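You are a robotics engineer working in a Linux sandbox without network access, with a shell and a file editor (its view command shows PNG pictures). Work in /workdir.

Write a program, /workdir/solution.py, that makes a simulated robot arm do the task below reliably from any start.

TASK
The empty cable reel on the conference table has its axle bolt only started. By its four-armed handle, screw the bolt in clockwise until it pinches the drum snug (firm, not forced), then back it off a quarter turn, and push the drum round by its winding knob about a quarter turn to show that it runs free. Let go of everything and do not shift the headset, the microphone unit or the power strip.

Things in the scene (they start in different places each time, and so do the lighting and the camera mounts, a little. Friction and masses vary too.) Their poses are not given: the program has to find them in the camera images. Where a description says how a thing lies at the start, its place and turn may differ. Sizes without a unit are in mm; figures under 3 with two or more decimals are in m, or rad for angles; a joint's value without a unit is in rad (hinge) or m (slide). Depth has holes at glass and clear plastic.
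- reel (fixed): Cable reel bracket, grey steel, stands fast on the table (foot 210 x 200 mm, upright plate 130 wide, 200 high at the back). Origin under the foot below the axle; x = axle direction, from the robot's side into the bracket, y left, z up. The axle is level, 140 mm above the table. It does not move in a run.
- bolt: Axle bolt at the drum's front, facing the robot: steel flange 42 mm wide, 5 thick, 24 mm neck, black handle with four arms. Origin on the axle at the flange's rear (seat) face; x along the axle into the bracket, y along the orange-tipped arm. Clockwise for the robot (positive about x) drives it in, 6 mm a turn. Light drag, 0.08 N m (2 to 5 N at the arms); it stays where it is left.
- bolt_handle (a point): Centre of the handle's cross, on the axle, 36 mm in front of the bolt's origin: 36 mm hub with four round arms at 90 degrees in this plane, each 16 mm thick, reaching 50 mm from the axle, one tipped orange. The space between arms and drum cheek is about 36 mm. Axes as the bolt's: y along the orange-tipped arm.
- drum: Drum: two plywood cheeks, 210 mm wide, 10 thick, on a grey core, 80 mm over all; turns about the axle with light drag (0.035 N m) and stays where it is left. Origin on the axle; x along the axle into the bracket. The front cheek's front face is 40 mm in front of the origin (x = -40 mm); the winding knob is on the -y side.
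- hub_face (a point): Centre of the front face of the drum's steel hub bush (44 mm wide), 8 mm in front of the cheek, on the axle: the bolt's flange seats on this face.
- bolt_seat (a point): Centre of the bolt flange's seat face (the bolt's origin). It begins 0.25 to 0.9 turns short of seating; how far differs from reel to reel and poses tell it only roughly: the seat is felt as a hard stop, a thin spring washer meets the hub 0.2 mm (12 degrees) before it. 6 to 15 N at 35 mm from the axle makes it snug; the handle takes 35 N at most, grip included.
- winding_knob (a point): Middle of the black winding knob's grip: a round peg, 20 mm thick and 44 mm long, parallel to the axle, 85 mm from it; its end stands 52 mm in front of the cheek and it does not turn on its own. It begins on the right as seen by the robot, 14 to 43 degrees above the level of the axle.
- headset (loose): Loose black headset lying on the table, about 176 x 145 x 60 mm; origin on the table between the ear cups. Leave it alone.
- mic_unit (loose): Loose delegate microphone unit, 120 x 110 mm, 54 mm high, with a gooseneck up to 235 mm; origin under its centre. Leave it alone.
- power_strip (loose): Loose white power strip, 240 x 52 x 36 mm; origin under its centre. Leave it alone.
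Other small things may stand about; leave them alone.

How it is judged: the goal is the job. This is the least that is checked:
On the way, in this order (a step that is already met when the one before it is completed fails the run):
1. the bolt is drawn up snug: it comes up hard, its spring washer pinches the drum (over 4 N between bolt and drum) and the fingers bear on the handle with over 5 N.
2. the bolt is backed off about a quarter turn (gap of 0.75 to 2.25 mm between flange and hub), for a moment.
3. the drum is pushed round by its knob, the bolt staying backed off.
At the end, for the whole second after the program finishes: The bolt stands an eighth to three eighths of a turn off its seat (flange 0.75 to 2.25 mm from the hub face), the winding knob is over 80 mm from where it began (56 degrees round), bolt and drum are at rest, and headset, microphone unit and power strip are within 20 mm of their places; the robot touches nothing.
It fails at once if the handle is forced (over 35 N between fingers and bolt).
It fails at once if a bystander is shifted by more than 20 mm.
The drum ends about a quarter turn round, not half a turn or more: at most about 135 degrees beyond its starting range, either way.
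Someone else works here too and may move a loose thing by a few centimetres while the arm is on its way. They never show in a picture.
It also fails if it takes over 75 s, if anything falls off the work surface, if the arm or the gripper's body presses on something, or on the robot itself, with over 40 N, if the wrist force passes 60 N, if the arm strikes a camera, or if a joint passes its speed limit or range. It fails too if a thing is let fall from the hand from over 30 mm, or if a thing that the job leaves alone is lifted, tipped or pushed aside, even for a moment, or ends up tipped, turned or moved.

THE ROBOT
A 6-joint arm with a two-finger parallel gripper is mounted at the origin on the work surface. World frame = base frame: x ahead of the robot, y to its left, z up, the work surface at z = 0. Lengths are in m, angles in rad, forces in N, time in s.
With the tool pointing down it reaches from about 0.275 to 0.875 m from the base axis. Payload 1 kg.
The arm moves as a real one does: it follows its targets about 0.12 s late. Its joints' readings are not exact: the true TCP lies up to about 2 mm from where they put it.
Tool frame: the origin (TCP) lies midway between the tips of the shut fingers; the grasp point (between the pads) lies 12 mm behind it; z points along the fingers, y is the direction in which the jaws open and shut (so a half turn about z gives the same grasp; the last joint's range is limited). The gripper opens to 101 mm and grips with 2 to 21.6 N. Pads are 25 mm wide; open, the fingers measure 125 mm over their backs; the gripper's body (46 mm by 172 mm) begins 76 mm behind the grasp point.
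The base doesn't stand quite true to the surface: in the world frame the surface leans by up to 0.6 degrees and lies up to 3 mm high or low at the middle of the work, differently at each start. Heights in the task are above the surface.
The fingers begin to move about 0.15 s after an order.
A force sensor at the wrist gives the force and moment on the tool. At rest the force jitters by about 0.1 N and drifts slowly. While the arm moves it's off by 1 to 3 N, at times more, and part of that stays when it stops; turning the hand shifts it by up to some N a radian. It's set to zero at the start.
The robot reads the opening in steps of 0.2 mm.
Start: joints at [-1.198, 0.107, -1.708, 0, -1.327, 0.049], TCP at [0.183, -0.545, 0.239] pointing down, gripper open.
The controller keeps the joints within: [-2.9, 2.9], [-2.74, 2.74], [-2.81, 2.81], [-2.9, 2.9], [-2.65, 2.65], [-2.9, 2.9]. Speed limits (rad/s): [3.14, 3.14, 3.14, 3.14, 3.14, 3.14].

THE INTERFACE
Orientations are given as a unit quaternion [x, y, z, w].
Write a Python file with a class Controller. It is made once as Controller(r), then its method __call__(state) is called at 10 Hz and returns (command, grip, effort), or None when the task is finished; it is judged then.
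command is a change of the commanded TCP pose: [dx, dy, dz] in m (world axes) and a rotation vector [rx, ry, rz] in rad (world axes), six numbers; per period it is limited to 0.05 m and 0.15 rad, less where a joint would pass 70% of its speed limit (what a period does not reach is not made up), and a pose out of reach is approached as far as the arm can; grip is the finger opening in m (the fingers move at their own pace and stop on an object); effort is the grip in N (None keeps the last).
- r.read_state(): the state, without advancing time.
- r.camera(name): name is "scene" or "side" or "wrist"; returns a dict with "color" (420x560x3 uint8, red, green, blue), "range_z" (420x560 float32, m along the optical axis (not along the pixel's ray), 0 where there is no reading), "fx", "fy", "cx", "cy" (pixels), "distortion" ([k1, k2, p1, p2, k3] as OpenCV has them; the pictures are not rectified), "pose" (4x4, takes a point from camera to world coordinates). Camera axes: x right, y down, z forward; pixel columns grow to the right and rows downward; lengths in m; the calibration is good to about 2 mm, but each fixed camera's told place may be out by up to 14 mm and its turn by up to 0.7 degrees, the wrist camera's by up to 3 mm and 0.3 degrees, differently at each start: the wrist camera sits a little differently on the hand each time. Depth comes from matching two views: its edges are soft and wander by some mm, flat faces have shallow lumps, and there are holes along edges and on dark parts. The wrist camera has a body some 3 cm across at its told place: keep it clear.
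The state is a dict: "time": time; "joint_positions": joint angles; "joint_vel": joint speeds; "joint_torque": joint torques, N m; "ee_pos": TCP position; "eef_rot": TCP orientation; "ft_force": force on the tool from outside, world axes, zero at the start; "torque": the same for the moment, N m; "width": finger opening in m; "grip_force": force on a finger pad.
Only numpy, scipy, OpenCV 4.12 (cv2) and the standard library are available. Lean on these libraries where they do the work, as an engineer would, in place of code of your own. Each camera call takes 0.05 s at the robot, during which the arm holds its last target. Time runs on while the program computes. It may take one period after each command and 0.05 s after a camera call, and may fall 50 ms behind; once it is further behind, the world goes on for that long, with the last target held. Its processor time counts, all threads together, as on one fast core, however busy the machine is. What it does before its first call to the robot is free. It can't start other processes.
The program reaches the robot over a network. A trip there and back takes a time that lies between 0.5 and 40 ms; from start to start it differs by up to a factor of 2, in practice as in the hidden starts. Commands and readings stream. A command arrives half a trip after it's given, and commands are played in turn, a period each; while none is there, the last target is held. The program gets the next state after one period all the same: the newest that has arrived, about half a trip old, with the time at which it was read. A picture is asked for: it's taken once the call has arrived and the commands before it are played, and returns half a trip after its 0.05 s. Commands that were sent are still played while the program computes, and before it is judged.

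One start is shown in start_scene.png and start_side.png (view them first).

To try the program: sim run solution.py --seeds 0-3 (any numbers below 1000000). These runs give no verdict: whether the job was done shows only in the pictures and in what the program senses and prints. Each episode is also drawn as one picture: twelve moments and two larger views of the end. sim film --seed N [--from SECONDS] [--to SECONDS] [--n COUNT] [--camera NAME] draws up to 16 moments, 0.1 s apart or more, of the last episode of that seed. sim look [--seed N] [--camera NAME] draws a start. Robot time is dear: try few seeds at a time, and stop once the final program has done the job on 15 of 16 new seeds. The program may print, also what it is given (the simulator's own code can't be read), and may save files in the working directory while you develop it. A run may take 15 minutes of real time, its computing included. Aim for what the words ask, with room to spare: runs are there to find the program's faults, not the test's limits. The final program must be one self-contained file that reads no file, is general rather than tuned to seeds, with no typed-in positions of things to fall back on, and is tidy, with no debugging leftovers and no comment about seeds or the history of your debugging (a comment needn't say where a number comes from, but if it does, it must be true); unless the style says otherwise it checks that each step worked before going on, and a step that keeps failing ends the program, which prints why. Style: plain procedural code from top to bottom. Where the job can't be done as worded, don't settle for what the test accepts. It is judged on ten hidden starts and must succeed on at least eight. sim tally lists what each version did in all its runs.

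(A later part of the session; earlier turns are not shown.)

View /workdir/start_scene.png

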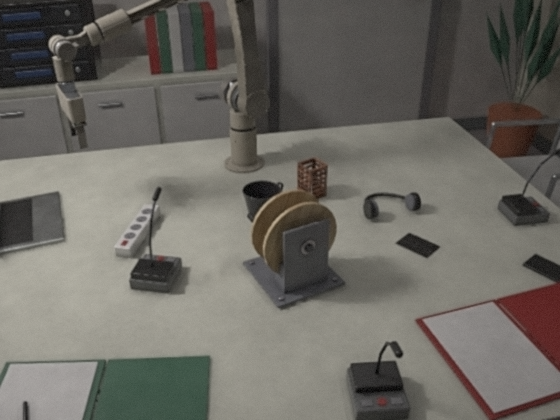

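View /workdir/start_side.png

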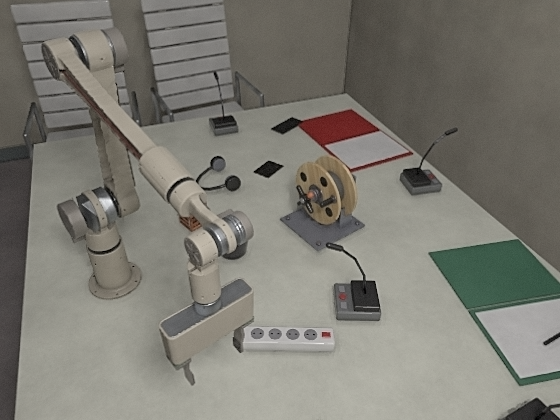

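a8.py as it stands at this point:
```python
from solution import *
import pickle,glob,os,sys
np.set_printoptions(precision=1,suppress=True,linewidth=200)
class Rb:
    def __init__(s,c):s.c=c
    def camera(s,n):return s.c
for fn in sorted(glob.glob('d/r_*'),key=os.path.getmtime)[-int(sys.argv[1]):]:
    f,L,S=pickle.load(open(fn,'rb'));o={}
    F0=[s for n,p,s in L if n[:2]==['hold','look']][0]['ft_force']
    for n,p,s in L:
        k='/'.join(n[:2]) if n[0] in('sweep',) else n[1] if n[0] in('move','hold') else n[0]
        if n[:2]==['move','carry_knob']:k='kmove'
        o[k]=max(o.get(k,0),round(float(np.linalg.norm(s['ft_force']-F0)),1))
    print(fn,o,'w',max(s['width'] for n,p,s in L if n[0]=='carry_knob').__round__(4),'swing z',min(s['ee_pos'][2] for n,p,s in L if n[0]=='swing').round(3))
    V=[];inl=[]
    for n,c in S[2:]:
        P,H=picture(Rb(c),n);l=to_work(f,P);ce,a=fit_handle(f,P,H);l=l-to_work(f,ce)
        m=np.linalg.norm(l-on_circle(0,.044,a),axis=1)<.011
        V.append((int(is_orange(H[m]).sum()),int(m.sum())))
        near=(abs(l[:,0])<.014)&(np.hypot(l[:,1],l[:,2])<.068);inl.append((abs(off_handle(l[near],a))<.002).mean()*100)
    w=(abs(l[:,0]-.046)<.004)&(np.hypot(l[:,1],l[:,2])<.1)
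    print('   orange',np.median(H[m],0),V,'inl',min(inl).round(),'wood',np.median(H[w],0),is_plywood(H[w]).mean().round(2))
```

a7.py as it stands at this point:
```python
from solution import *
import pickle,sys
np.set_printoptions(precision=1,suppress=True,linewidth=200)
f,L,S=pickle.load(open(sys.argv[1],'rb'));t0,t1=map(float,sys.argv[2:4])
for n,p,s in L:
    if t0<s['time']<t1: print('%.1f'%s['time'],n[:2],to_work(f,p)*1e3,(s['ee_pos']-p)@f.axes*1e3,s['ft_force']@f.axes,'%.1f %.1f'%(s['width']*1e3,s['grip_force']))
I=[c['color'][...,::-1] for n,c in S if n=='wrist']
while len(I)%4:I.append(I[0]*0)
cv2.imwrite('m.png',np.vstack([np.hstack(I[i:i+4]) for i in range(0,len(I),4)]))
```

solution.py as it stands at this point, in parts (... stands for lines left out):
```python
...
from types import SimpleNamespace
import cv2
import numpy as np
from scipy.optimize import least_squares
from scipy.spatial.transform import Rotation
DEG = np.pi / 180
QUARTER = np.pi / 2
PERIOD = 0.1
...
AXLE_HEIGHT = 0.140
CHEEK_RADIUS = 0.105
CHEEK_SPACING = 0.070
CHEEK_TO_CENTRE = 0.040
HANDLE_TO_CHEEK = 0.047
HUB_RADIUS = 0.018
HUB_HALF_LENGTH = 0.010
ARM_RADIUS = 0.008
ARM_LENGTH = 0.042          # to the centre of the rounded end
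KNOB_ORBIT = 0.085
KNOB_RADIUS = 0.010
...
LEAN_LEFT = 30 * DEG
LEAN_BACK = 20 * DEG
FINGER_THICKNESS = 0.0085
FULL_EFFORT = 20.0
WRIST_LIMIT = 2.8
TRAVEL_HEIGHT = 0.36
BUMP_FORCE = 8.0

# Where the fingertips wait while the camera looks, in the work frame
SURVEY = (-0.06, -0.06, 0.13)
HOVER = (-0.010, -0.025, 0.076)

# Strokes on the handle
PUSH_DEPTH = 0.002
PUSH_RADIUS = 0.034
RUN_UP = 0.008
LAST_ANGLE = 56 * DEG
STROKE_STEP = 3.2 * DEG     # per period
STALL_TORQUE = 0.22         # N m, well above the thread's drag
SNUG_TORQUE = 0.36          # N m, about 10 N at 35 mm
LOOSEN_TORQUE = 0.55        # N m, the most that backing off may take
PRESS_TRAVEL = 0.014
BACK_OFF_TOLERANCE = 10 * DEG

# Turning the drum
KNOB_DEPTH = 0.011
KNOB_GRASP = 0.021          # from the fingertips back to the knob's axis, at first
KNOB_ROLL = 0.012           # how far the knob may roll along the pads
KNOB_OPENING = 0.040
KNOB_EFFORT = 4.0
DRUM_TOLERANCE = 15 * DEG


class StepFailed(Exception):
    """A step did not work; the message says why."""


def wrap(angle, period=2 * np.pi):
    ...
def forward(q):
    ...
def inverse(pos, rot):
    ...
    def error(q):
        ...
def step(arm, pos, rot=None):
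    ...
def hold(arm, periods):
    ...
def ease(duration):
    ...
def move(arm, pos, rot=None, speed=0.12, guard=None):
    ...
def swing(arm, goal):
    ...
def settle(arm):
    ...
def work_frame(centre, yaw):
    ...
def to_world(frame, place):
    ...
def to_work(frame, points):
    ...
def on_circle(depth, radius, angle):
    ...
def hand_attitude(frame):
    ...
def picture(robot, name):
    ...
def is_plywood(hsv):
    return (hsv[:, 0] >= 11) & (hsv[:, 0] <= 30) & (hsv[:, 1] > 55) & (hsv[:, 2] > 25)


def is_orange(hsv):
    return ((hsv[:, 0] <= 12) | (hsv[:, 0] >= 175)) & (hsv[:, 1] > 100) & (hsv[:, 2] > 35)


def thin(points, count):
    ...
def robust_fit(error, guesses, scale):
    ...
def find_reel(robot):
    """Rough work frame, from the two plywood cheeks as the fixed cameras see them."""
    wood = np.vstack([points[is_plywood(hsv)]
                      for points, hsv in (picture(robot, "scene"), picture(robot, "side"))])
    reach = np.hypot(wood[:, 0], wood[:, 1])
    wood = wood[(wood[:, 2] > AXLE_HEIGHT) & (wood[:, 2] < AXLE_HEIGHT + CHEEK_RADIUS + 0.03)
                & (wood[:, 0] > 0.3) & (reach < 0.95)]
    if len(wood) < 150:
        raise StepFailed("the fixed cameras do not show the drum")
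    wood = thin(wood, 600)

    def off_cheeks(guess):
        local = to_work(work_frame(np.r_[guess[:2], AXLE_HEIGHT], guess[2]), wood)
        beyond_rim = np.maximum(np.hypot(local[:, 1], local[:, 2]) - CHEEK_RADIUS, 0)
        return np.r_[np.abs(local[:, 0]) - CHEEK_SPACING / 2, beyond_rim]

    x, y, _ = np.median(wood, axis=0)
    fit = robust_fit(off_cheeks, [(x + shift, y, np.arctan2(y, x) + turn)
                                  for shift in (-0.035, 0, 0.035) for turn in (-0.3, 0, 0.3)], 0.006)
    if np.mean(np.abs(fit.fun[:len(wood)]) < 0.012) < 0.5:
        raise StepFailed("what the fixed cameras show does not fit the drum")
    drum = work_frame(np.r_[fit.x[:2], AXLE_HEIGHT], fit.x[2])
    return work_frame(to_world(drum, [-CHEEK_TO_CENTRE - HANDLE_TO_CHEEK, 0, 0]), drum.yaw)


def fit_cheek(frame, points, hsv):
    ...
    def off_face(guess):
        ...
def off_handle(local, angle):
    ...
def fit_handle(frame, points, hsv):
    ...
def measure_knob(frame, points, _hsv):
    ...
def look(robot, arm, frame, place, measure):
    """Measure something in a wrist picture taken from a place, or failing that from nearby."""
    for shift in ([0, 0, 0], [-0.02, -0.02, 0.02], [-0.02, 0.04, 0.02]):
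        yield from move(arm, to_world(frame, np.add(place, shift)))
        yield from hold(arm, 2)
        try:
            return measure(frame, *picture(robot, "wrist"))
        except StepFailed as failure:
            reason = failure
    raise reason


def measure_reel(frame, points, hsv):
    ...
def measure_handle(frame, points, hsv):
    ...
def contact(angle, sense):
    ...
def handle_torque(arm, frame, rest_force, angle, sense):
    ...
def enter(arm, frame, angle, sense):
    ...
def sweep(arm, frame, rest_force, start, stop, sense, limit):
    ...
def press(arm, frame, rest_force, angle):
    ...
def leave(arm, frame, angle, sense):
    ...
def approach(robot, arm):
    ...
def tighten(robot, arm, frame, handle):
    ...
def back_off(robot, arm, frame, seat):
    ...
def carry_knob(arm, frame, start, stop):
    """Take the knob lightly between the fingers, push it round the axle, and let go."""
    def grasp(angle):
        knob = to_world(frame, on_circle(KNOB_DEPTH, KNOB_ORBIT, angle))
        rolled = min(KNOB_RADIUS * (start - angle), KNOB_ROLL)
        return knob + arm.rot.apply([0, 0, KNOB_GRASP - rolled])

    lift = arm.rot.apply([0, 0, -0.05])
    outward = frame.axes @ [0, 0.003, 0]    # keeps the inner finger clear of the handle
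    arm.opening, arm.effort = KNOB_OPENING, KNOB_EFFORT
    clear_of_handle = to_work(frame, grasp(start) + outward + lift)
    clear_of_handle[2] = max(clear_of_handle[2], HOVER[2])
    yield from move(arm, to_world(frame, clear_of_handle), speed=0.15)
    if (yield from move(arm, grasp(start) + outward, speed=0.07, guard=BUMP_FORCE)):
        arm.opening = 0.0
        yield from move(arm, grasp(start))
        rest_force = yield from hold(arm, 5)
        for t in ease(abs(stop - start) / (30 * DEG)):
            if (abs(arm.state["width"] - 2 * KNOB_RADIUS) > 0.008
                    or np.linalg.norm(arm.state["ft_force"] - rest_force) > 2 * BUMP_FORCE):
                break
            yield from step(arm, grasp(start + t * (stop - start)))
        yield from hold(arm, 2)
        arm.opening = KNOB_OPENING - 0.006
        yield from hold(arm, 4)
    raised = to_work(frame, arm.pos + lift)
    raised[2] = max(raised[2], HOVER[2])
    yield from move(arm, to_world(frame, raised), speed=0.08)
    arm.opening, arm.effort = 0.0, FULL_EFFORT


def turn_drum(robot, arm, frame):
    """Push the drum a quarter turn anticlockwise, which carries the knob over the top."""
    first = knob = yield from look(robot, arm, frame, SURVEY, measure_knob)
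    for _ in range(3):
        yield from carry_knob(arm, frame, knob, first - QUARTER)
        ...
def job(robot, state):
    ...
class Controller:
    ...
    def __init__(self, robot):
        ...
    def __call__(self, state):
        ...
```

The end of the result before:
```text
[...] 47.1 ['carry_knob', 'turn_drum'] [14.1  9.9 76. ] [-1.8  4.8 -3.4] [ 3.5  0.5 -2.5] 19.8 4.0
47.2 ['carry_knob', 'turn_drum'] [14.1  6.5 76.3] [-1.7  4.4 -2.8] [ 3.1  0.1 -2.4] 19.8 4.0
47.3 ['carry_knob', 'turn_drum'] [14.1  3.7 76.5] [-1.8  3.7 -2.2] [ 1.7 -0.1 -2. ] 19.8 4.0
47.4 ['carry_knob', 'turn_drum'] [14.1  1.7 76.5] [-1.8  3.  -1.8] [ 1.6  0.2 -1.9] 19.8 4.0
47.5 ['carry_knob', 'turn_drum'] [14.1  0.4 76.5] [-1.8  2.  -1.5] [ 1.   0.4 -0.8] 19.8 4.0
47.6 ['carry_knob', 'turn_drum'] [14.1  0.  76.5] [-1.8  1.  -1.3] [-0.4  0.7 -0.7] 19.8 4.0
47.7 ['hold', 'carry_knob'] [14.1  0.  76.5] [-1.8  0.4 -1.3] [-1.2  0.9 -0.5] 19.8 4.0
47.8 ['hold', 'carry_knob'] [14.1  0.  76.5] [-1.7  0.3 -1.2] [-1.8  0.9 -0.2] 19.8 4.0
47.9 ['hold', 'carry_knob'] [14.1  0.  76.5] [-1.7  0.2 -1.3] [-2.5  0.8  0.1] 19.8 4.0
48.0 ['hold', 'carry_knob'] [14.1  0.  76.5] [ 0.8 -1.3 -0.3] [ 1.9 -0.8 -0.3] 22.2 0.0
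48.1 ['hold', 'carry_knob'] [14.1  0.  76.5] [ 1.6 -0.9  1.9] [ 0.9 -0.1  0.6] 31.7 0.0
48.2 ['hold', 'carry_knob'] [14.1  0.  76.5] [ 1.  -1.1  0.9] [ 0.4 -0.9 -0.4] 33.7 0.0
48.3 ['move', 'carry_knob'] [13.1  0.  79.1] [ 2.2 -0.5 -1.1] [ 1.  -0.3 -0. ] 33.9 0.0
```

```bash
cd /workdir; python3 - <<'E'
s=open('solution.py').read()
def rep(a,b):
    global s
    assert s.count(a)==1,a
    s=s.replace(a,b)
rep('''        rest_force = yield from hold(arm, 5)
        for t in ease(abs(stop - start) / (30 * DEG)):
            if (abs(arm.state["width"] - 2 * KNOB_RADIUS) > 0.008
                    or np.linalg.norm(arm.state["ft_force"] - rest_force) > 2 * BUMP_FORCE):
                break
            yield from step(arm, grasp(start + t * (stop - start)))
''','''        yield from hold(arm, 4)
        give = np.zeros(3)
        for angle in start + (stop - start) * ease(abs(stop - start) / (25 * DEG)):
            force = arm.state["ft_force"] - rest_force
            if (abs(arm.state["width"] - 2 * KNOB_RADIUS) > 0.008
                    or np.linalg.norm(force) > 2 * BUMP_FORCE):
                break
            # Give way to forces across the knob's path, so that it does not wedge in the pads.
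            along = frame.axes @ on_circle(0, 1, angle + QUARTER)
            give = np.clip(give + KNOB_GIVE * (force - (force @ along) * along), -0.006, 0.006)
            yield from step(arm, grasp(angle) + give)
''')
rep('''        arm.opening = 0.0
        yield from move(arm, grasp(start))
''','''        rest_force = yield from hold(arm, 3)
        arm.opening = 0.0
        yield from move(arm, grasp(start))
''')
rep("KNOB_EFFORT = 4.0\n","KNOB_EFFORT = 3.0\nKNOB_GIVE = 0.0002          # m per N and period\n")
rep("((hsv[:, 0] <= 12) | (hsv[:, 0] >= 175)) & (hsv[:, 1] > 100)","((hsv[:, 0] <= 15) | (hsv[:, 0] >= 175)) & (hsv[:, 1] > 105)")
rep("(hsv[:, 1] > 55)","(hsv[:, 1] > 48)")
rep("[-0.02, -0.02, 0.02], [-0.02, 0.04, 0.02]","[-0.04, -0.03, 0], [-0.03, 0.05, 0.01]")
rep("SURVEY = (-0.06, -0.06, 0.13)","SURVEY = (-0.06, -0.07, 0.13)")
open('solution.py','w').write(s)
E
python3 - <<'E'
from solution import *
import pickle
class Rb:
    def __init__(s,c):s.c=c
    def camera(s,n):return s.c[n]
for c in pickle.load(open('d/all.pkl','rb')):
    f=find_reel(Rb(c));print(f.centre.round(3),round(f.yaw/DEG,1))
E
cat solution.py dbg_tail.py > dbg.py; sim run dbg.py --seeds 1,6,7 | grep -v drawn; python3 a8.py 3
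```

```text
[0.63  0.021 0.14 ] -16.9
[0.583 0.175 0.14 ] 14.9
[ 0.458 -0.101  0.14 ] -11.8
[ 0.489 -0.094  0.14 ] 2.3
[0.616 0.021 0.14 ] -15.1
[0.487 0.055 0.14 ] -7.0
[ 0.612 -0.013  0.14 ] -10.5
[ 0.509 -0.025  0.14 ] -4.6
seed 1: ran (48.18 s, 0.05 s of it while the program computed)
  peaks (forces smoothed over 0.04 s; joint_speed as a share of its limit): {'wrist_N': 11.34, 'joint_speed': 0.23}
  printed:
     t8.7 handle -116.6 [-1.5  1.7  0.4]
    reel [0.574 0.171 0.141] 15.1 coarse err [-9.6  1.8  0.4]
     t15.5 handle -33.4 [1.8 0.1 0.4]
     t21.8 handle 55.2 [ 3.3 -0.   0.4]
     t28.5 handle 133.0 [4.6 0.  0.3]
    snug with 0.35 N m after 250 degrees
     t35.2 handle 48.0 [3.2 0.  0.3]
    backed off 85 degrees
     t36.2 knob 101
     t46.2 knob 10
    drum turned 91 degrees
     t46.8 handle 48.0 [ 2.7  0.  -0.1]
    done: the bolt stands 85 degrees off its seat
    qmin [-1.2  -0.03 -2.04 -0.77 -1.56 -2.66] qmax [ 0.88  0.18 -1.51  0.   -0.84  0.05]
    d/r_0.574_0.171.pkl
seed 6: ran (42.41 s, 0.05 s of it while the program computed)
  peaks (forces smoothed over 0.04 s; joint_speed as a share of its limit): {'wrist_N': 10.24, 'joint_speed': 0.24}
  printed:
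     t8.2 handle 76.0 [ 1.2 -1.1  4.9]
    reel [ 0.502 -0.021  0.144] -4.5 coarse err [-7.4 -1.1  4.8]
     t14.5 handle 139.4 [1.3 0.1 0.2]
     t19.6 handle 171.5 [ 1.9 -0.2  0.1]
    snug with 0.35 N m after 95 degrees
     t24.2 handle 126.4 [1.1 0.1 0.2]
     t29.5 handle 81.2 [0.5 0.1 0.3]
    backed off 90 degrees
     t30.6 knob 97
     t40.4 knob 4
    drum turned 93 degrees
     t41.0 handle 81.4 [0.1 0.  0.1]
    done: the bolt stands 90 degrees off its seat
    qmin [-1.2  -0.26 -2.27 -0.76 -1.55 -2.63] qmax [ 0.67  0.11 -1.53  0.   -0.89  0.05]
    d/r_0.502_-0.021.pkl
seed 7: ran (47.22 s)
  peaks (forces smoothed over 0.04 s; joint_speed as a share of its limit): {'wrist_N': 11.03, 'joint_speed': 0.25}
  printed:
     t8.2 handle -36.4 [-1.2 12.3 -4.3]
    reel [ 0.611 -0.025  0.142] -9.8 coarse err [ 1.  12.3 -4.3]
     t15.5 handle 55.6 [1.5 0.4 0.4]
     t21.8 handle 144.7 [3.  0.3 0.3]
     t28.4 handle -143.6 [4.2 0.3 0.3]
    snug with 0.35 N m after 253 degrees
     t35.0 handle 129.1 [2.7 0.3 0.3]
    backed off 87 degrees
     t36.0 knob 78
     t45.3 knob -12
    drum turned 90 degrees
     t45.9 handle 129.2 [ 2.6 -0.2 -0.1]
    done: the bolt stands 87 degrees off its seat
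    qmin [-1.2   0.04 -1.96 -0.73 -1.56 -2.57] qmax [ 0.55  0.26 -1.51  0.   -0.98  0.05]
    d/r_0.611_-0.025.pkl
3 run
d/r_0.502_-0.021.pkl {'approach': 3.0, 'settle': 2.5, 'swing': 4.0, 'look': 1.8, 'enter': 1.8, 'sweep/tighten': 8.3, 'leave': 10.2, 'press': 10.5, 'sweep/back_off': 4.3, 'kmove': 1.9, 'carry_knob': 8.4} w 0.02 swing z 0.353
   orange [ 11. 148. 124.] [(282, 285), (91, 92), (34, 41), (136, 138), (473, 488), (227, 234), (238, 241), (241, 249)] inl 95.0 wood [16. 89. 94.] 0.8
d/r_0.611_-0.025.pkl {'approach': 2.8, 'settle': 1.3, 'swing': 3.2, 'look': 1.5, 'enter': 2.1, 'sweep/tighten': 7.1, 'leave': 10.8, 'press': 10.9, 'sweep/back_off': 4.1, 'kmove': 1.7, 'carry_knob': 3.3} w 0.02 swing z 0.351
   orange [ 11.  133.5 137. ] [(420, 448), (671, 684), (69, 78), (144, 144), (100, 136), (43, 60), (50, 59), (47, 56)] inl 98.0 wood [17. 85. 97.] 0.81
d/r_0.574_0.171.pkl {'approach': 3.4, 'settle': 2.9, 'swing': 5.1, 'look': 2.0, 'enter': 1.7, 'sweep/tighten': 8.0, 'leave': 10.8, 'press': 11.0, 'sweep/back_off': 4.5, 'kmove': 2.1, 'carry_knob': 4.3} w 0.02 swing z 0.352
   orange [ 10. 154. 164.] [(179, 179), (836, 838), (663, 663), (129, 129), (703, 704), (334, 334), (322, 322), (345, 345)] inl 97.0 wood [ 19.  81. 141.] 0.82
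```

```bash
cd /workdir; python3 a7.py d/r_0.502_-0.021.pkl 33.6 38.8; sed -n 1,75p solution.py; sed -n '/^def look/,$p' solution.py; awk 'length>100' solution.py
```

```text
33.6 ['hold', 'carry_knob'] [ 18.2  87.4 -30.1] [-0.3 -0.1 -0.4] [ 0.5  2.1 -0.2] 40.0 0.0
33.7 ['hold', 'carry_knob'] [ 18.2  87.4 -30.1] [-0.1 -0.  -0.3] [0.4 2.3 0.2] 40.0 0.0
33.8 ['move', 'carry_knob'] [ 18.2  86.6 -30.1] [-0.2  0.7 -0.4] [0.6 2.1 0. ] 40.0 0.0
33.9 ['move', 'carry_knob'] [ 18.2  85.1 -30.1] [-0.2  2.  -0.6] [0.6 2.2 0.2] 38.3 0.0
34.0 ['move', 'carry_knob'] [ 18.2  84.4 -30.1] [-0.3  1.4 -0.7] [0.6 1.9 0.1] 26.8 0.0
34.1 ['hold', 'carry_knob'] [ 18.2  84.4 -30.1] [-0.4  1.7 -0.8] [ 1.3  3.4 -0.9] 19.8 3.0
34.2 ['hold', 'carry_knob'] [ 18.2  84.4 -30.1] [-0.4  1.7 -0.8] [ 1.6  4.6 -0.6] 19.8 3.0
34.3 ['hold', 'carry_knob'] [ 18.2  84.4 -30.1] [-0.4  1.7 -0.7] [ 1.8  5.1 -1.1] 19.8 3.0
34.4 ['hold', 'carry_knob'] [ 18.2  84.4 -30.1] [-0.4  1.7 -0.7] [ 1.8  5.8 -1.3] 19.8 3.0
34.5 ['carry_knob', 'turn_drum'] [ 18.4  85.1 -29.8] [-0.7  0.9 -0.8] [ 1.7  6.4 -1.2] 19.8 3.0
34.6 ['carry_knob', 'turn_drum'] [ 18.7  86.1 -29. ] [-0.9 -0.1 -1.7] [ 1.9  6.9 -1.1] 19.8 3.0
34.7 ['carry_knob', 'turn_drum'] [ 18.9  87.2 -27.5] [-1.1 -1.2 -3.1] [ 2.1  7.  -1.2] 19.8 3.0
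34.8 ['carry_knob', 'turn_drum'] [ 19.1  88.3 -25.4] [-1.4 -2.2 -4.2] [ 1.6  6.3 -1.4] 19.8 3.0
34.9 ['carry_knob', 'turn_drum'] [ 19.3  89.3 -22.7] [-1.5 -3.1 -5.3] [ 1.5  4.4 -1.4] 19.8 3.0
35.0 ['carry_knob', 'turn_drum'] [ 19.3  89.8 -19.5] [-1.6 -3.5 -6.3] [ 1.4  2.7 -1.1] 19.8 3.0
35.1 ['carry_knob', 'turn_drum'] [ 19.4  89.9 -15.8] [-1.6 -3.4 -6.9] [ 1.4  0.9 -1.5] 19.8 3.0
35.2 ['carry_knob', 'turn_drum'] [ 19.4  89.4 -11.8] [-1.6 -2.9 -7.3] [ 1.  -0.7 -1.2] 19.8 3.0
35.3 ['carry_knob', 'turn_drum'] [19.4 88.4 -7.4] [-1.5 -2.1 -7.7] [ 0.3 -1.5 -1.4] 19.8 3.0
35.4 ['carry_knob', 'turn_drum'] [19.2 87.  -2.8] [-1.3 -1.2 -8. ] [ 0.5 -2.1 -1.7] 19.8 3.0
35.5 ['carry_knob', 'turn_drum'] [19.  85.2  2. ] [-1.1 -0.2 -8.1] [ 0.5 -2.8 -2.7] 19.8 3.0
35.6 ['carry_knob', 'turn_drum'] [18.8 82.9  6.9] [-0.9  0.9 -8.1] [ 0.8 -3.1 -2.8] 19.8 3.0
35.7 ['carry_knob', 'turn_drum'] [18.7 80.2 11.8] [-0.8  1.9 -8.1] [ 0.9 -3.3 -3.3] 19.8 3.0
35.8 ['carry_knob', 'turn_drum'] [18.6 77.1 16.8] [-0.7  2.8 -8.1] [ 1.2 -3.5 -4.3] 19.8 3.0
35.9 ['carry_knob', 'turn_drum'] [18.5 73.6 21.6] [-0.6  3.7 -7.8] [ 1.9 -2.8 -4.4] 19.6 3.0
36.0 ['carry_knob', 'turn_drum'] [18.6 69.8 26.3] [-0.7  4.4 -7.7] [ 2.3 -3.1 -4.4] 19.6 3.0
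36.1 ['carry_knob', 'turn_drum'] [18.7 65.7 30.8] [-0.8  4.7 -7.4] [ 2.  -3.3 -5.1] 19.4 3.1
36.2 ['carry_knob', 'turn_drum'] [18.8 61.9 36. ] [-1.   4.6 -8.3] [ 2.9 -2.9 -5.4] 19.1 3.1
36.3 ['carry_knob', 'turn_drum'] [19.  57.9 41.1] [-1.7  5.2 -8.7] [ 1.7 -2.9 -6.8] 19.4 3.1
36.4 ['carry_knob', 'turn_drum'] [19.1 53.7 45.9] [-2.   5.7 -8.7] [ 1.4 -2.8 -6.9] 19.6 3.0
36.5 ['carry_knob', 'turn_drum'] [19.  49.4 50.4] [-1.8  6.5 -7.9] [ 1.1 -1.3 -6.1] 19.8 3.0
36.6 ['carry_knob', 'turn_drum'] [18.9 45.1 54.4] [-1.5  6.5 -7.1] [ 0.1 -1.1 -5.9] 19.8 3.0
36.7 ['carry_knob', 'turn_drum'] [18.7 40.8 58.1] [-0.9  6.6 -6.2] [-0.3 -0.7 -5.5] 19.8 3.0
36.8 ['carry_knob', 'turn_drum'] [18.3 36.5 61.3] [-0.2  6.5 -5.2] [ 0.  -0.2 -6.2] 20.0 3.0
36.9 ['carry_knob', 'turn_drum'] [18.1 32.3 64. ] [ 0.2  6.3 -4. ] [ 0.1 -0.3 -5.6] 20.0 3.0
37.0 ['carry_knob', 'turn_drum'] [18.  28.3 65.9] [ 0.3  6.  -3. ] [ 1.3  0.7 -5.6] 20.0 3.0
37.1 ['carry_knob', 'turn_drum'] [18.2 24.5 67.4] [ 0.1  5.7 -2.3] [ 1.1  1.6 -6. ] 20.0 3.0
37.2 ['carry_knob', 'turn_drum'] [18.3 20.9 68.7] [-0.   5.5 -1.8] [ 1.3  1.1 -5.5] 20.0 3.0
37.3 ['carry_knob', 'turn_drum'] [18.5 17.6 69.6] [-0.2  5.3 -1.3] [ 0.8  1.9 -5.2] 20.0 3.0
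37.4 ['carry_knob', 'turn_drum'] [18.6 14.7 70.3] [-0.3  4.9 -0.9] [ 0.2  2.  -4.6] 20.0 3.0
37.5 ['carry_knob', 'turn_drum'] [18.5 12.1 70.8] [-0.2  4.5 -0.4] [-0.9  2.3 -3.2] 20.0 3.0
37.6 ['carry_knob', 'turn_drum'] [18.2  9.9 71.2] [0.1 3.9 0. ] [-1.1  2.3 -2.1] 20.0 3.0
37.7 ['carry_knob', 'turn_drum'] [17.9  8.2 71.4] [0.4 3.3 0.4] [-1.5  2.9 -1.8] 20.0 3.0
37.8 ['carry_knob', 'turn_drum'] [17.5  6.8 71.5] [0.8 2.5 0.7] [-1.1  2.8 -1.3] 20.0 3.0
37.9 ['carry_knob', 'turn_drum'] [17.2  6.  71.6] [1.1 1.6 1. ] [-1.1  2.7 -1.1] 20.0 3.0
38.0 ['carry_knob', 'turn_drum'] [16.9  5.8 71.6] [1.4 0.8 1.1] [-0.7  2.8 -0.8] 20.0 3.0
38.1 ['hold', 'carry_knob'] [16.9  5.8 71.6] [1.4 0.3 1.2] [-0.1  2.7 -1.1] 20.0 3.0
38.2 ['hold', 'carry_knob'] [16.9  5.8 71.6] [1.4 0.2 1.3] [ 0.6  3.  -0.8] 20.0 3.0
38.3 ['hold', 'carry_knob'] [16.9  5.8 71.6] [1.4 0.2 1.3] [ 1.3  3.  -0.5] 20.0 3.0
38.4 ['hold', 'carry_knob'] [16.9  5.8 71.6] [ 1.3 -0.5  1.2] [ 1.1  2.3 -0.1] 21.6 0.0
38.5 ['hold', 'carry_knob'] [16.9  5.8 71.6] [ 0.3 -0.6  0.2] [ 0.3  2.2 -0.3] 31.5 0.0
38.6 ['hold', 'carry_knob'] [16.9  5.8 71.6] [-0.  -0.9 -0.1] [ 0.6  1.9 -0.2] 33.7 0.0
38.7 ['move', 'carry_knob'] [15.9  5.8 74.2] [ 0.6 -0.6 -2.8] [1.1 2.2 0. ] 33.9 0.0
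"""Snug a cable reel's axle bolt, back it off a quarter turn, and turn the drum by its knob.

The hand comes from above, leaning to the left (away from the knob), with the wrist camera
on the robot's side. The shut fingers push the handle's uppermost arm round, stroke by stroke,
and the camera measures the handle after every stroke.

Places at the reel are given in the work frame as (depth, right, up): its origin is the centre
of the handle, depth runs along the axle into the bracket, and up leans with the hand.
Angles about the axle count clockwise from up, as the robot sees them.
"""
from types import SimpleNamespace

import cv2
import numpy as np
from scipy.optimize import least_squares
from scipy.spatial.transform import Rotation

DEG = np.pi / 180
QUARTER = np.pi / 2
PERIOD = 0.1

# The reel
AXLE_HEIGHT = 0.140
CHEEK_RADIUS = 0.105
CHEEK_SPACING = 0.070
CHEEK_TO_CENTRE = 0.040
HANDLE_TO_CHEEK = 0.047
HUB_RADIUS = 0.018
HUB_HALF_LENGTH = 0.010
ARM_RADIUS = 0.008
ARM_LENGTH = 0.042          # to the centre of the rounded end
KNOB_ORBIT = 0.085
KNOB_RADIUS = 0.010

# The hand
LEAN_LEFT = 30 * DEG
LEAN_BACK = 20 * DEG
FINGER_THICKNESS = 0.0085
FULL_EFFORT = 20.0
WRIST_LIMIT = 2.8
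TRAVEL_HEIGHT = 0.36
BUMP_FORCE = 8.0

# Where the fingertips wait while the camera looks, in the work frame
SURVEY = (-0.06, -0.07, 0.13)
HOVER = (-0.010, -0.025, 0.076)

# Strokes on the handle
PUSH_DEPTH = 0.002
PUSH_RADIUS = 0.034
RUN_UP = 0.008
LAST_ANGLE = 56 * DEG
STROKE_STEP = 3.2 * DEG     # per period
STALL_TORQUE = 0.22         # N m, well above the thread's drag
SNUG_TORQUE = 0.36          # N m, about 10 N at 35 mm
LOOSEN_TORQUE = 0.55        # N m, the most that backing off may take
PRESS_TRAVEL = 0.014
BACK_OFF_TOLERANCE = 10 * DEG

# Turning the drum
KNOB_DEPTH = 0.011
KNOB_GRASP = 0.021          # from the fingertips back to the knob's axis, at first
KNOB_ROLL = 0.012           # how far the knob may roll along the pads
KNOB_OPENING = 0.040
KNOB_EFFORT = 3.0
KNOB_GIVE = 0.0002          # m per N and period
DRUM_TOLERANCE = 15 * DEG


class StepFailed(Exception):
    """A step did not work; the message says why."""


def wrap(angle, period=2 * np.pi):
    return (angle + period / 2) % period - period / 2
def look(robot, arm, frame, place, measure):
    """Measure something in a wrist picture taken from a place, or failing that from nearby."""
    for shift in ([0, 0, 0], [-0.04, -0.03, 0], [-0.03, 0.05, 0.01]):
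        yield from move(arm, to_world(frame, np.add(place, shift)))
        yield from hold(arm, 2)
        try:
            return measure(frame, *picture(robot, "wrist"))
        except StepFailed as failure:
            reason = failure
    raise reason


def measure_reel(frame, points, hsv):
    """The exact work frame and the handle's angle."""
    frame = fit_cheek(frame, points, hsv)
    centre, handle = fit_handle(frame, points, hsv)
    return work_frame(centre, frame.yaw), handle


def measure_handle(frame, points, hsv):
    return fit_handle(frame, points, hsv)[1]


# ---------------------------------------------------------------- strokes on the handle
# A stroke's sense is +1 for clockwise and -1 for anticlockwise; its angles count in that sense.

def contact(angle, sense):
    """Where the shut fingers meet an arm at an angle: the point on the arm, the direction
    of the push, and the place of the TCP.

    While the arm rises, its rounded end rolls along a finger's back; past the top, the
    fingertip's edge pushes its flank.
    """
    if angle < 0:
        direction = np.array([0, 1, 0])
        point = on_circle(0, ARM_LENGTH, angle) - ARM_RADIUS * direction
        overlap = ARM_LENGTH - PUSH_RADIUS - ARM_RADIUS * angle
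    else:
        direction = on_circle(0, 1, angle + QUARTER)
        point = on_circle(0, PUSH_RADIUS, angle) - ARM_RADIUS * direction
        overlap = 0
    tip = point + [PUSH_DEPTH, -FINGER_THICKNESS, -overlap]
    mirror = np.array([1, sense, 1])
    return point * mirror, direction * mirror, tip * mirror


def handle_torque(arm, frame, rest_force, angle, sense):
    """The fingers' torque on the handle, in the sense of the stroke."""
    point, _, _ = contact(angle, sense)
    force = (rest_force - arm.state["ft_force"]) @ frame.axes
    return sense * (point[2] * force[1] - point[1] * force[2])


def enter(arm, frame, angle, sense):
    """Lower the fingers behind an arm. Returns the wrist force at rest, or None after a bump."""
    _, direction, tip = contact(angle, sense)
    entry = tip - RUN_UP * direction
    above = to_world(frame, [PUSH_DEPTH, entry[1], HOVER[2] - 0.008])
    yield from move(arm, above)
    if not (yield from move(arm, to_world(frame, entry), speed=0.06, guard=BUMP_FORCE)):
        yield from move(arm, above)
        return None
    return (yield from hold(arm, 3))


def sweep(arm, frame, rest_force, start, stop, sense, limit):
    """Push an arm from start to stop. Returns the angle reached and whether the torque
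    passed the limit there."""
    _, direction, tip = contact(start, sense)
    for share in (0.75, 0.5, 0.25):
        yield from step(arm, to_world(frame, tip - share * RUN_UP * direction))
    for angle in np.r_[np.arange(start, stop, STROKE_STEP), stop, stop, stop]:
        yield from step(arm, to_world(frame, contact(angle, sense)[2]))
        force = np.linalg.norm(arm.state["ft_force"] - rest_force)
        if handle_torque(arm, frame, rest_force, angle, sense) > limit or force > 2 * BUMP_FORCE:
            return angle, True
    return stop, False


def press(arm, frame, rest_force, angle):
    """Lean on a stalled arm. Returns the snug torque once it holds, or None if the arm gives way."""
    push = frame.axes @ contact(angle, 1)[1]
    start, torques = arm.pos, []
    yield from hold(arm, 2)
    for _ in range(30):
        torques.append(handle_torque(arm, frame, rest_force, angle, 1))
        if len(torques) >= 4 and min(torques[-4:]) > 0.92 * SNUG_TORQUE:
            return np.mean(torques[-4:])
        if (np.linalg.norm(arm.pos - start) > PRESS_TRAVEL
                or np.linalg.norm(arm.state["ft_force"] - rest_force) > 2.5 * BUMP_FORCE):
            break
        advance = np.clip(0.012 * (SNUG_TORQUE - torques[-1]), 0, 0.001)
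        yield from step(arm, arm.pos + advance * push)
    return None


def leave(arm, frame, angle, sense):
    """Take the load off the arm and lift the fingers out of the handle."""
    clear = to_work(frame, arm.state["ee_pos"]) - RUN_UP * contact(angle, sense)[1]
    yield from move(arm, to_world(frame, clear), speed=0.05)
    yield from move(arm, to_world(frame, [PUSH_DEPTH, clear[1], HOVER[2] - 0.008]), speed=0.09)


# ---------------------------------------------------------------- the job

def approach(robot, arm):
    """Bring the hand to the reel. Returns the exact work frame and the handle's angle."""
    frame = find_reel(robot)
    yield from move(arm, np.r_[arm.pos[:2], TRAVEL_HEIGHT], speed=0.16)
    yield from settle(arm)
    survey, hand = to_world(frame, SURVEY), hand_attitude(frame)
    yield from swing(arm, inverse(np.r_[survey[:2], TRAVEL_HEIGHT], hand))
    yield from move(arm, survey, speed=0.16)
    yield from settle(arm)
    if np.linalg.norm(arm.pos - survey) > 0.02 or (arm.rot * hand.inv()).magnitude() > 0.1:
        raise StepFailed("the hand did not reach the reel")
    frame, handle = yield from look(robot, arm, frame, SURVEY, measure_reel)
    yield from move(arm, to_world(frame, HOVER), hand_attitude(frame))
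    return frame, handle


def tighten(robot, arm, frame, handle):
    """Screw the bolt in until it is snug. Returns the handle's angle at the seat."""
    turned, idle = 0.0, 0
    while idle < 3 and turned < 1.2 * 2 * np.pi:
        start, torque = wrap(handle, QUARTER), None
        rest_force = yield from enter(arm, frame, start, 1)
        if rest_force is not None:
            angle, stalled = yield from sweep(arm, frame, rest_force, start, LAST_ANGLE, 1,
                                              STALL_TORQUE)
            if stalled:
                torque = yield from press(arm, frame, rest_force, angle)
            yield from leave(arm, frame, angle, 1)
        before, handle = handle, (yield from look(robot, arm, frame, HOVER, measure_handle))
        gained = wrap(handle - before)
        turned += gained
        # The seat counts only if the arm stands where the fingers met the resistance.
        if torque is not None and abs(start + gained - angle) < 30 * DEG:
            print(f"snug with {torque:.2f} N m after {turned / DEG:.0f} degrees")
            return handle
        idle = idle + 1 if gained < 5 * DEG else 0
    raise StepFailed(f"the bolt did not come up snug (turned {turned / DEG:.0f} degrees)")


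def back_off(robot, arm, frame, seat):
    """Turn the bolt back a quarter turn from its seat."""
    handle = seat
    for _ in range(5):
        remaining = QUARTER - wrap(seat - handle)
        start = wrap(-handle, QUARTER)
        rest_force = yield from enter(arm, frame, start, -1)
        if rest_force is not None:
            angle, _ = yield from sweep(arm, frame, rest_force, start,
                                        min(start + remaining, LAST_ANGLE), -1, LOOSEN_TORQUE)
            yield from leave(arm, frame, angle, -1)
        handle = yield from look(robot, arm, frame, HOVER, measure_handle)
        if wrap(seat - handle) > QUARTER - BACK_OFF_TOLERANCE:
            print(f"backed off {wrap(seat - handle) / DEG:.0f} degrees")
            return
    raise StepFailed(f"the bolt came back only {wrap(seat - handle) / DEG:.0f} degrees")


def carry_knob(arm, frame, start, stop):
    """Take the knob lightly between the fingers, push it round the axle, and let go."""
    def grasp(angle):
        knob = to_world(frame, on_circle(KNOB_DEPTH, KNOB_ORBIT, angle))
        rolled = min(KNOB_RADIUS * (start - angle), KNOB_ROLL)
        return knob + arm.rot.apply([0, 0, KNOB_GRASP - rolled])

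    lift = arm.rot.apply([0, 0, -0.05])
    outward = frame.axes @ [0, 0.003, 0]    # keeps the inner finger clear of the handle
    arm.opening, arm.effort = KNOB_OPENING, KNOB_EFFORT
    clear_of_handle = to_work(frame, grasp(start) + outward + lift)
    clear_of_handle[2] = max(clear_of_handle[2], HOVER[2])
    yield from move(arm, to_world(frame, clear_of_handle), speed=0.15)
    if (yield from move(arm, grasp(start) + outward, speed=0.07, guard=BUMP_FORCE)):
        rest_force = yield from hold(arm, 3)
        arm.opening = 0.0
        yield from move(arm, grasp(start))
        yield from hold(arm, 4)
        give = np.zeros(3)
        for angle in start + (stop - start) * ease(abs(stop - start) / (25 * DEG)):
            force = arm.state["ft_force"] - rest_force
            if (abs(arm.state["width"] - 2 * KNOB_RADIUS) > 0.008
                    or np.linalg.norm(force) > 2 * BUMP_FORCE):
                break
            # Give way to forces across the knob's path, so that it does not wedge in the pads.
            along = frame.axes @ on_circle(0, 1, angle + QUARTER)
            give = np.clip(give + KNOB_GIVE * (force - (force @ along) * along), -0.006, 0.006)
            yield from step(arm, grasp(angle) + give)
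        yield from hold(arm, 2)
        arm.opening = KNOB_OPENING - 0.006
        yield from hold(arm, 4)
    raised = to_work(frame, arm.pos + lift)
    raised[2] = max(raised[2], HOVER[2])
    yield from move(arm, to_world(frame, raised), speed=0.08)
    arm.opening, arm.effort = 0.0, FULL_EFFORT


def turn_drum(robot, arm, frame):
    """Push the drum a quarter turn anticlockwise, which carries the knob over the top."""
    first = knob = yield from look(robot, arm, frame, SURVEY, measure_knob)
    for _ in range(3):
        yield from carry_knob(arm, frame, knob, first - QUARTER)
        knob = yield from look(robot, arm, frame, SURVEY, measure_knob)
        if abs(wrap(first - knob) - QUARTER) < DRUM_TOLERANCE:
            print(f"drum turned {wrap(first - knob) / DEG:.0f} degrees")
            return
    raise StepFailed(f"the drum turned {wrap(first - knob) / DEG:.0f} degrees, not a quarter turn")


def job(robot, state):
    arm = SimpleNamespace(state=state, pos=state["ee_pos"], rot=Rotation.from_quat(state["eef_rot"]),
                          opening=0.0, effort=FULL_EFFORT)
    try:
        frame, handle = yield from approach(robot, arm)
        seat = yield from tighten(robot, arm, frame, handle)
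        yield from back_off(robot, arm, frame, seat)
        yield from turn_drum(robot, arm, frame)
        handle = yield from look(robot, arm, frame, SURVEY, measure_handle)
        off_seat = wrap(seat - handle)
        if abs(off_seat - QUARTER) > 3 * BACK_OFF_TOLERANCE:
            raise StepFailed(f"the bolt ended {off_seat / DEG:.0f} degrees off its seat")
        print(f"done: the bolt stands {off_seat / DEG:.0f} degrees off its seat")
    except StepFailed as failure:
        print(f"stopped: {failure}")


class Controller:
    """Plays job(), one command per period."""

    def __init__(self, robot):
        self.robot = robot
        self.steps = None

    def __call__(self, state):
        try:
            if self.steps is None:
                self.steps = job(self.robot, state)
                return next(self.steps)
            return self.steps.send(state)
        except StopIteration:
            return None
                                  for shift in (-0.035, 0, 0.035) for turn in (-0.3, 0, 0.3)], 0.006)
    """Lean on a stalled arm. Returns the snug torque once it holds, or None if the arm gives way."""
    arm = SimpleNamespace(state=state, pos=state["ee_pos"], rot=Rotation.from_quat(state["eef_rot"]),
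```

```bash
cd /workdir; python3 - <<'E'
s=open('solution.py').read()
def rep(a,b):
    global s
    assert s.count(a)==1,a
    s=s.replace(a,b)
rep('''    fit = robust_fit(off_cheeks, [(x + shift, y, np.arctan2(y, x) + turn)
                                  for shift in (-0.035, 0, 0.035) for turn in (-0.3, 0, 0.3)], 0.006)
''','''    guesses = [(x + shift, y, np.arctan2(y, x) + turn)
               for shift in (-0.035, 0, 0.035) for turn in (-0.3, 0, 0.3)]
    fit = robust_fit(off_cheeks, guesses, 0.006)
''')
rep("Returns the snug torque once it holds, or None if the arm gives way.","Returns the snug torque once it holds, or None if it does not.")
rep('''    arm = SimpleNamespace(state=state, pos=state["ee_pos"], rot=Rotation.from_quat(state["eef_rot"]),
                          opening=0.0, effort=FULL_EFFORT)
''','''    """The whole task. arm holds the latest state and what is being commanded."""
    arm = SimpleNamespace(state=state, opening=0.0, effort=FULL_EFFORT,
                          pos=state["ee_pos"], rot=Rotation.from_quat(state["eef_rot"]))
''')
open('solution.py','w').write(s)
E
sim run solution.py --seeds 1000-1007
```

```text
seed 1000: ran (48.92 s)
  peaks (forces smoothed over 0.04 s; joint_speed as a share of its limit): {'wrist_N': 10.05, 'joint_speed': 0.25}
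  printed:
    snug with 0.35 N m after 200 degrees
    backed off 91 degrees
    drum turned 91 degrees
    done: the bolt stands 91 degrees off its seat
seed 1001: ran (68.15 s)
  peaks (forces smoothed over 0.04 s; joint_speed as a share of its limit): {'wrist_N': 10.51, 'joint_speed': 0.27}
  printed:
    snug with 0.35 N m after 304 degrees
    backed off 93 degrees
    stopped: the drum turned 18 degrees, not a quarter turn
seed 1002: ran (54.17 s)
  peaks (forces smoothed over 0.04 s; joint_speed as a share of its limit): {'wrist_N': 10.15, 'joint_speed': 0.26}
  printed:
    snug with 0.45 N m after 244 degrees
    backed off 88 degrees
    drum turned 91 degrees
    done: the bolt stands 87 degrees off its seat
seed 1003: ran (48.01 s)
  peaks (forces smoothed over 0.04 s; joint_speed as a share of its limit): {'wrist_N': 11.38, 'joint_speed': 0.23}
  printed:
    snug with 0.34 N m after 149 degrees
    backed off 92 degrees
    drum turned 92 degrees
    done: the bolt stands 92 degrees off its seat
seed 1004: ran (44.63 s)
  peaks (forces smoothed over 0.04 s; joint_speed as a share of its limit): {'wrist_N': 11.29, 'joint_speed': 0.25}
  printed:
    snug with 0.37 N m after 180 degrees
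    backed off 84 degrees
    drum turned 90 degrees
    done: the bolt stands 83 degrees off its seat
seed 1005: ran (52.63 s)
  peaks (forces smoothed over 0.04 s; joint_speed as a share of its limit): {'wrist_N': 15.51, 'joint_speed': 0.26}
  printed:
    snug with 0.47 N m after 308 degrees
    backed off 88 degrees
    drum turned 91 degrees
    done: the bolt stands 88 degrees off its seat
seed 1006: ran (39.55 s)
  peaks (forces smoothed over 0.04 s; joint_speed as a share of its limit): {'wrist_N': 11.27, 'joint_speed': 0.24}
  printed:
    snug with 0.37 N m after 138 degrees
    backed off 86 degrees
    drum turned 91 degrees
    done: the bolt stands 86 degrees off its seat
seed 1007: ran (45.35 s)
  peaks (forces smoothed over 0.04 s; joint_speed as a share of its limit): {'wrist_N': 11.02, 'joint_speed': 0.23}
  printed:
    snug with 0.35 N m after 187 degrees
    backed off 87 degrees
    drum turned 90 degrees
    done: the bolt stands 87 degrees off its seat
seed 1000 drawn, picture: /workdir/pics/film_29_1000.png
seed 1001 drawn, picture: /workdir/pics/film_29_1001.png
seed 1002 drawn, picture: /workdir/pics/film_29_1002.png
seed 1003 drawn, picture: /workdir/pics/film_29_1003.png
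seed 1004 drawn, picture: /workdir/pics/film_29_1004.png
seed 1005 drawn, picture: /workdir/pics/film_29_1005.png
seed 1006 drawn, picture: /workdir/pics/film_29_1006.png
seed 1007 drawn, picture: /workdir/pics/film_29_1007.png
8 run
```

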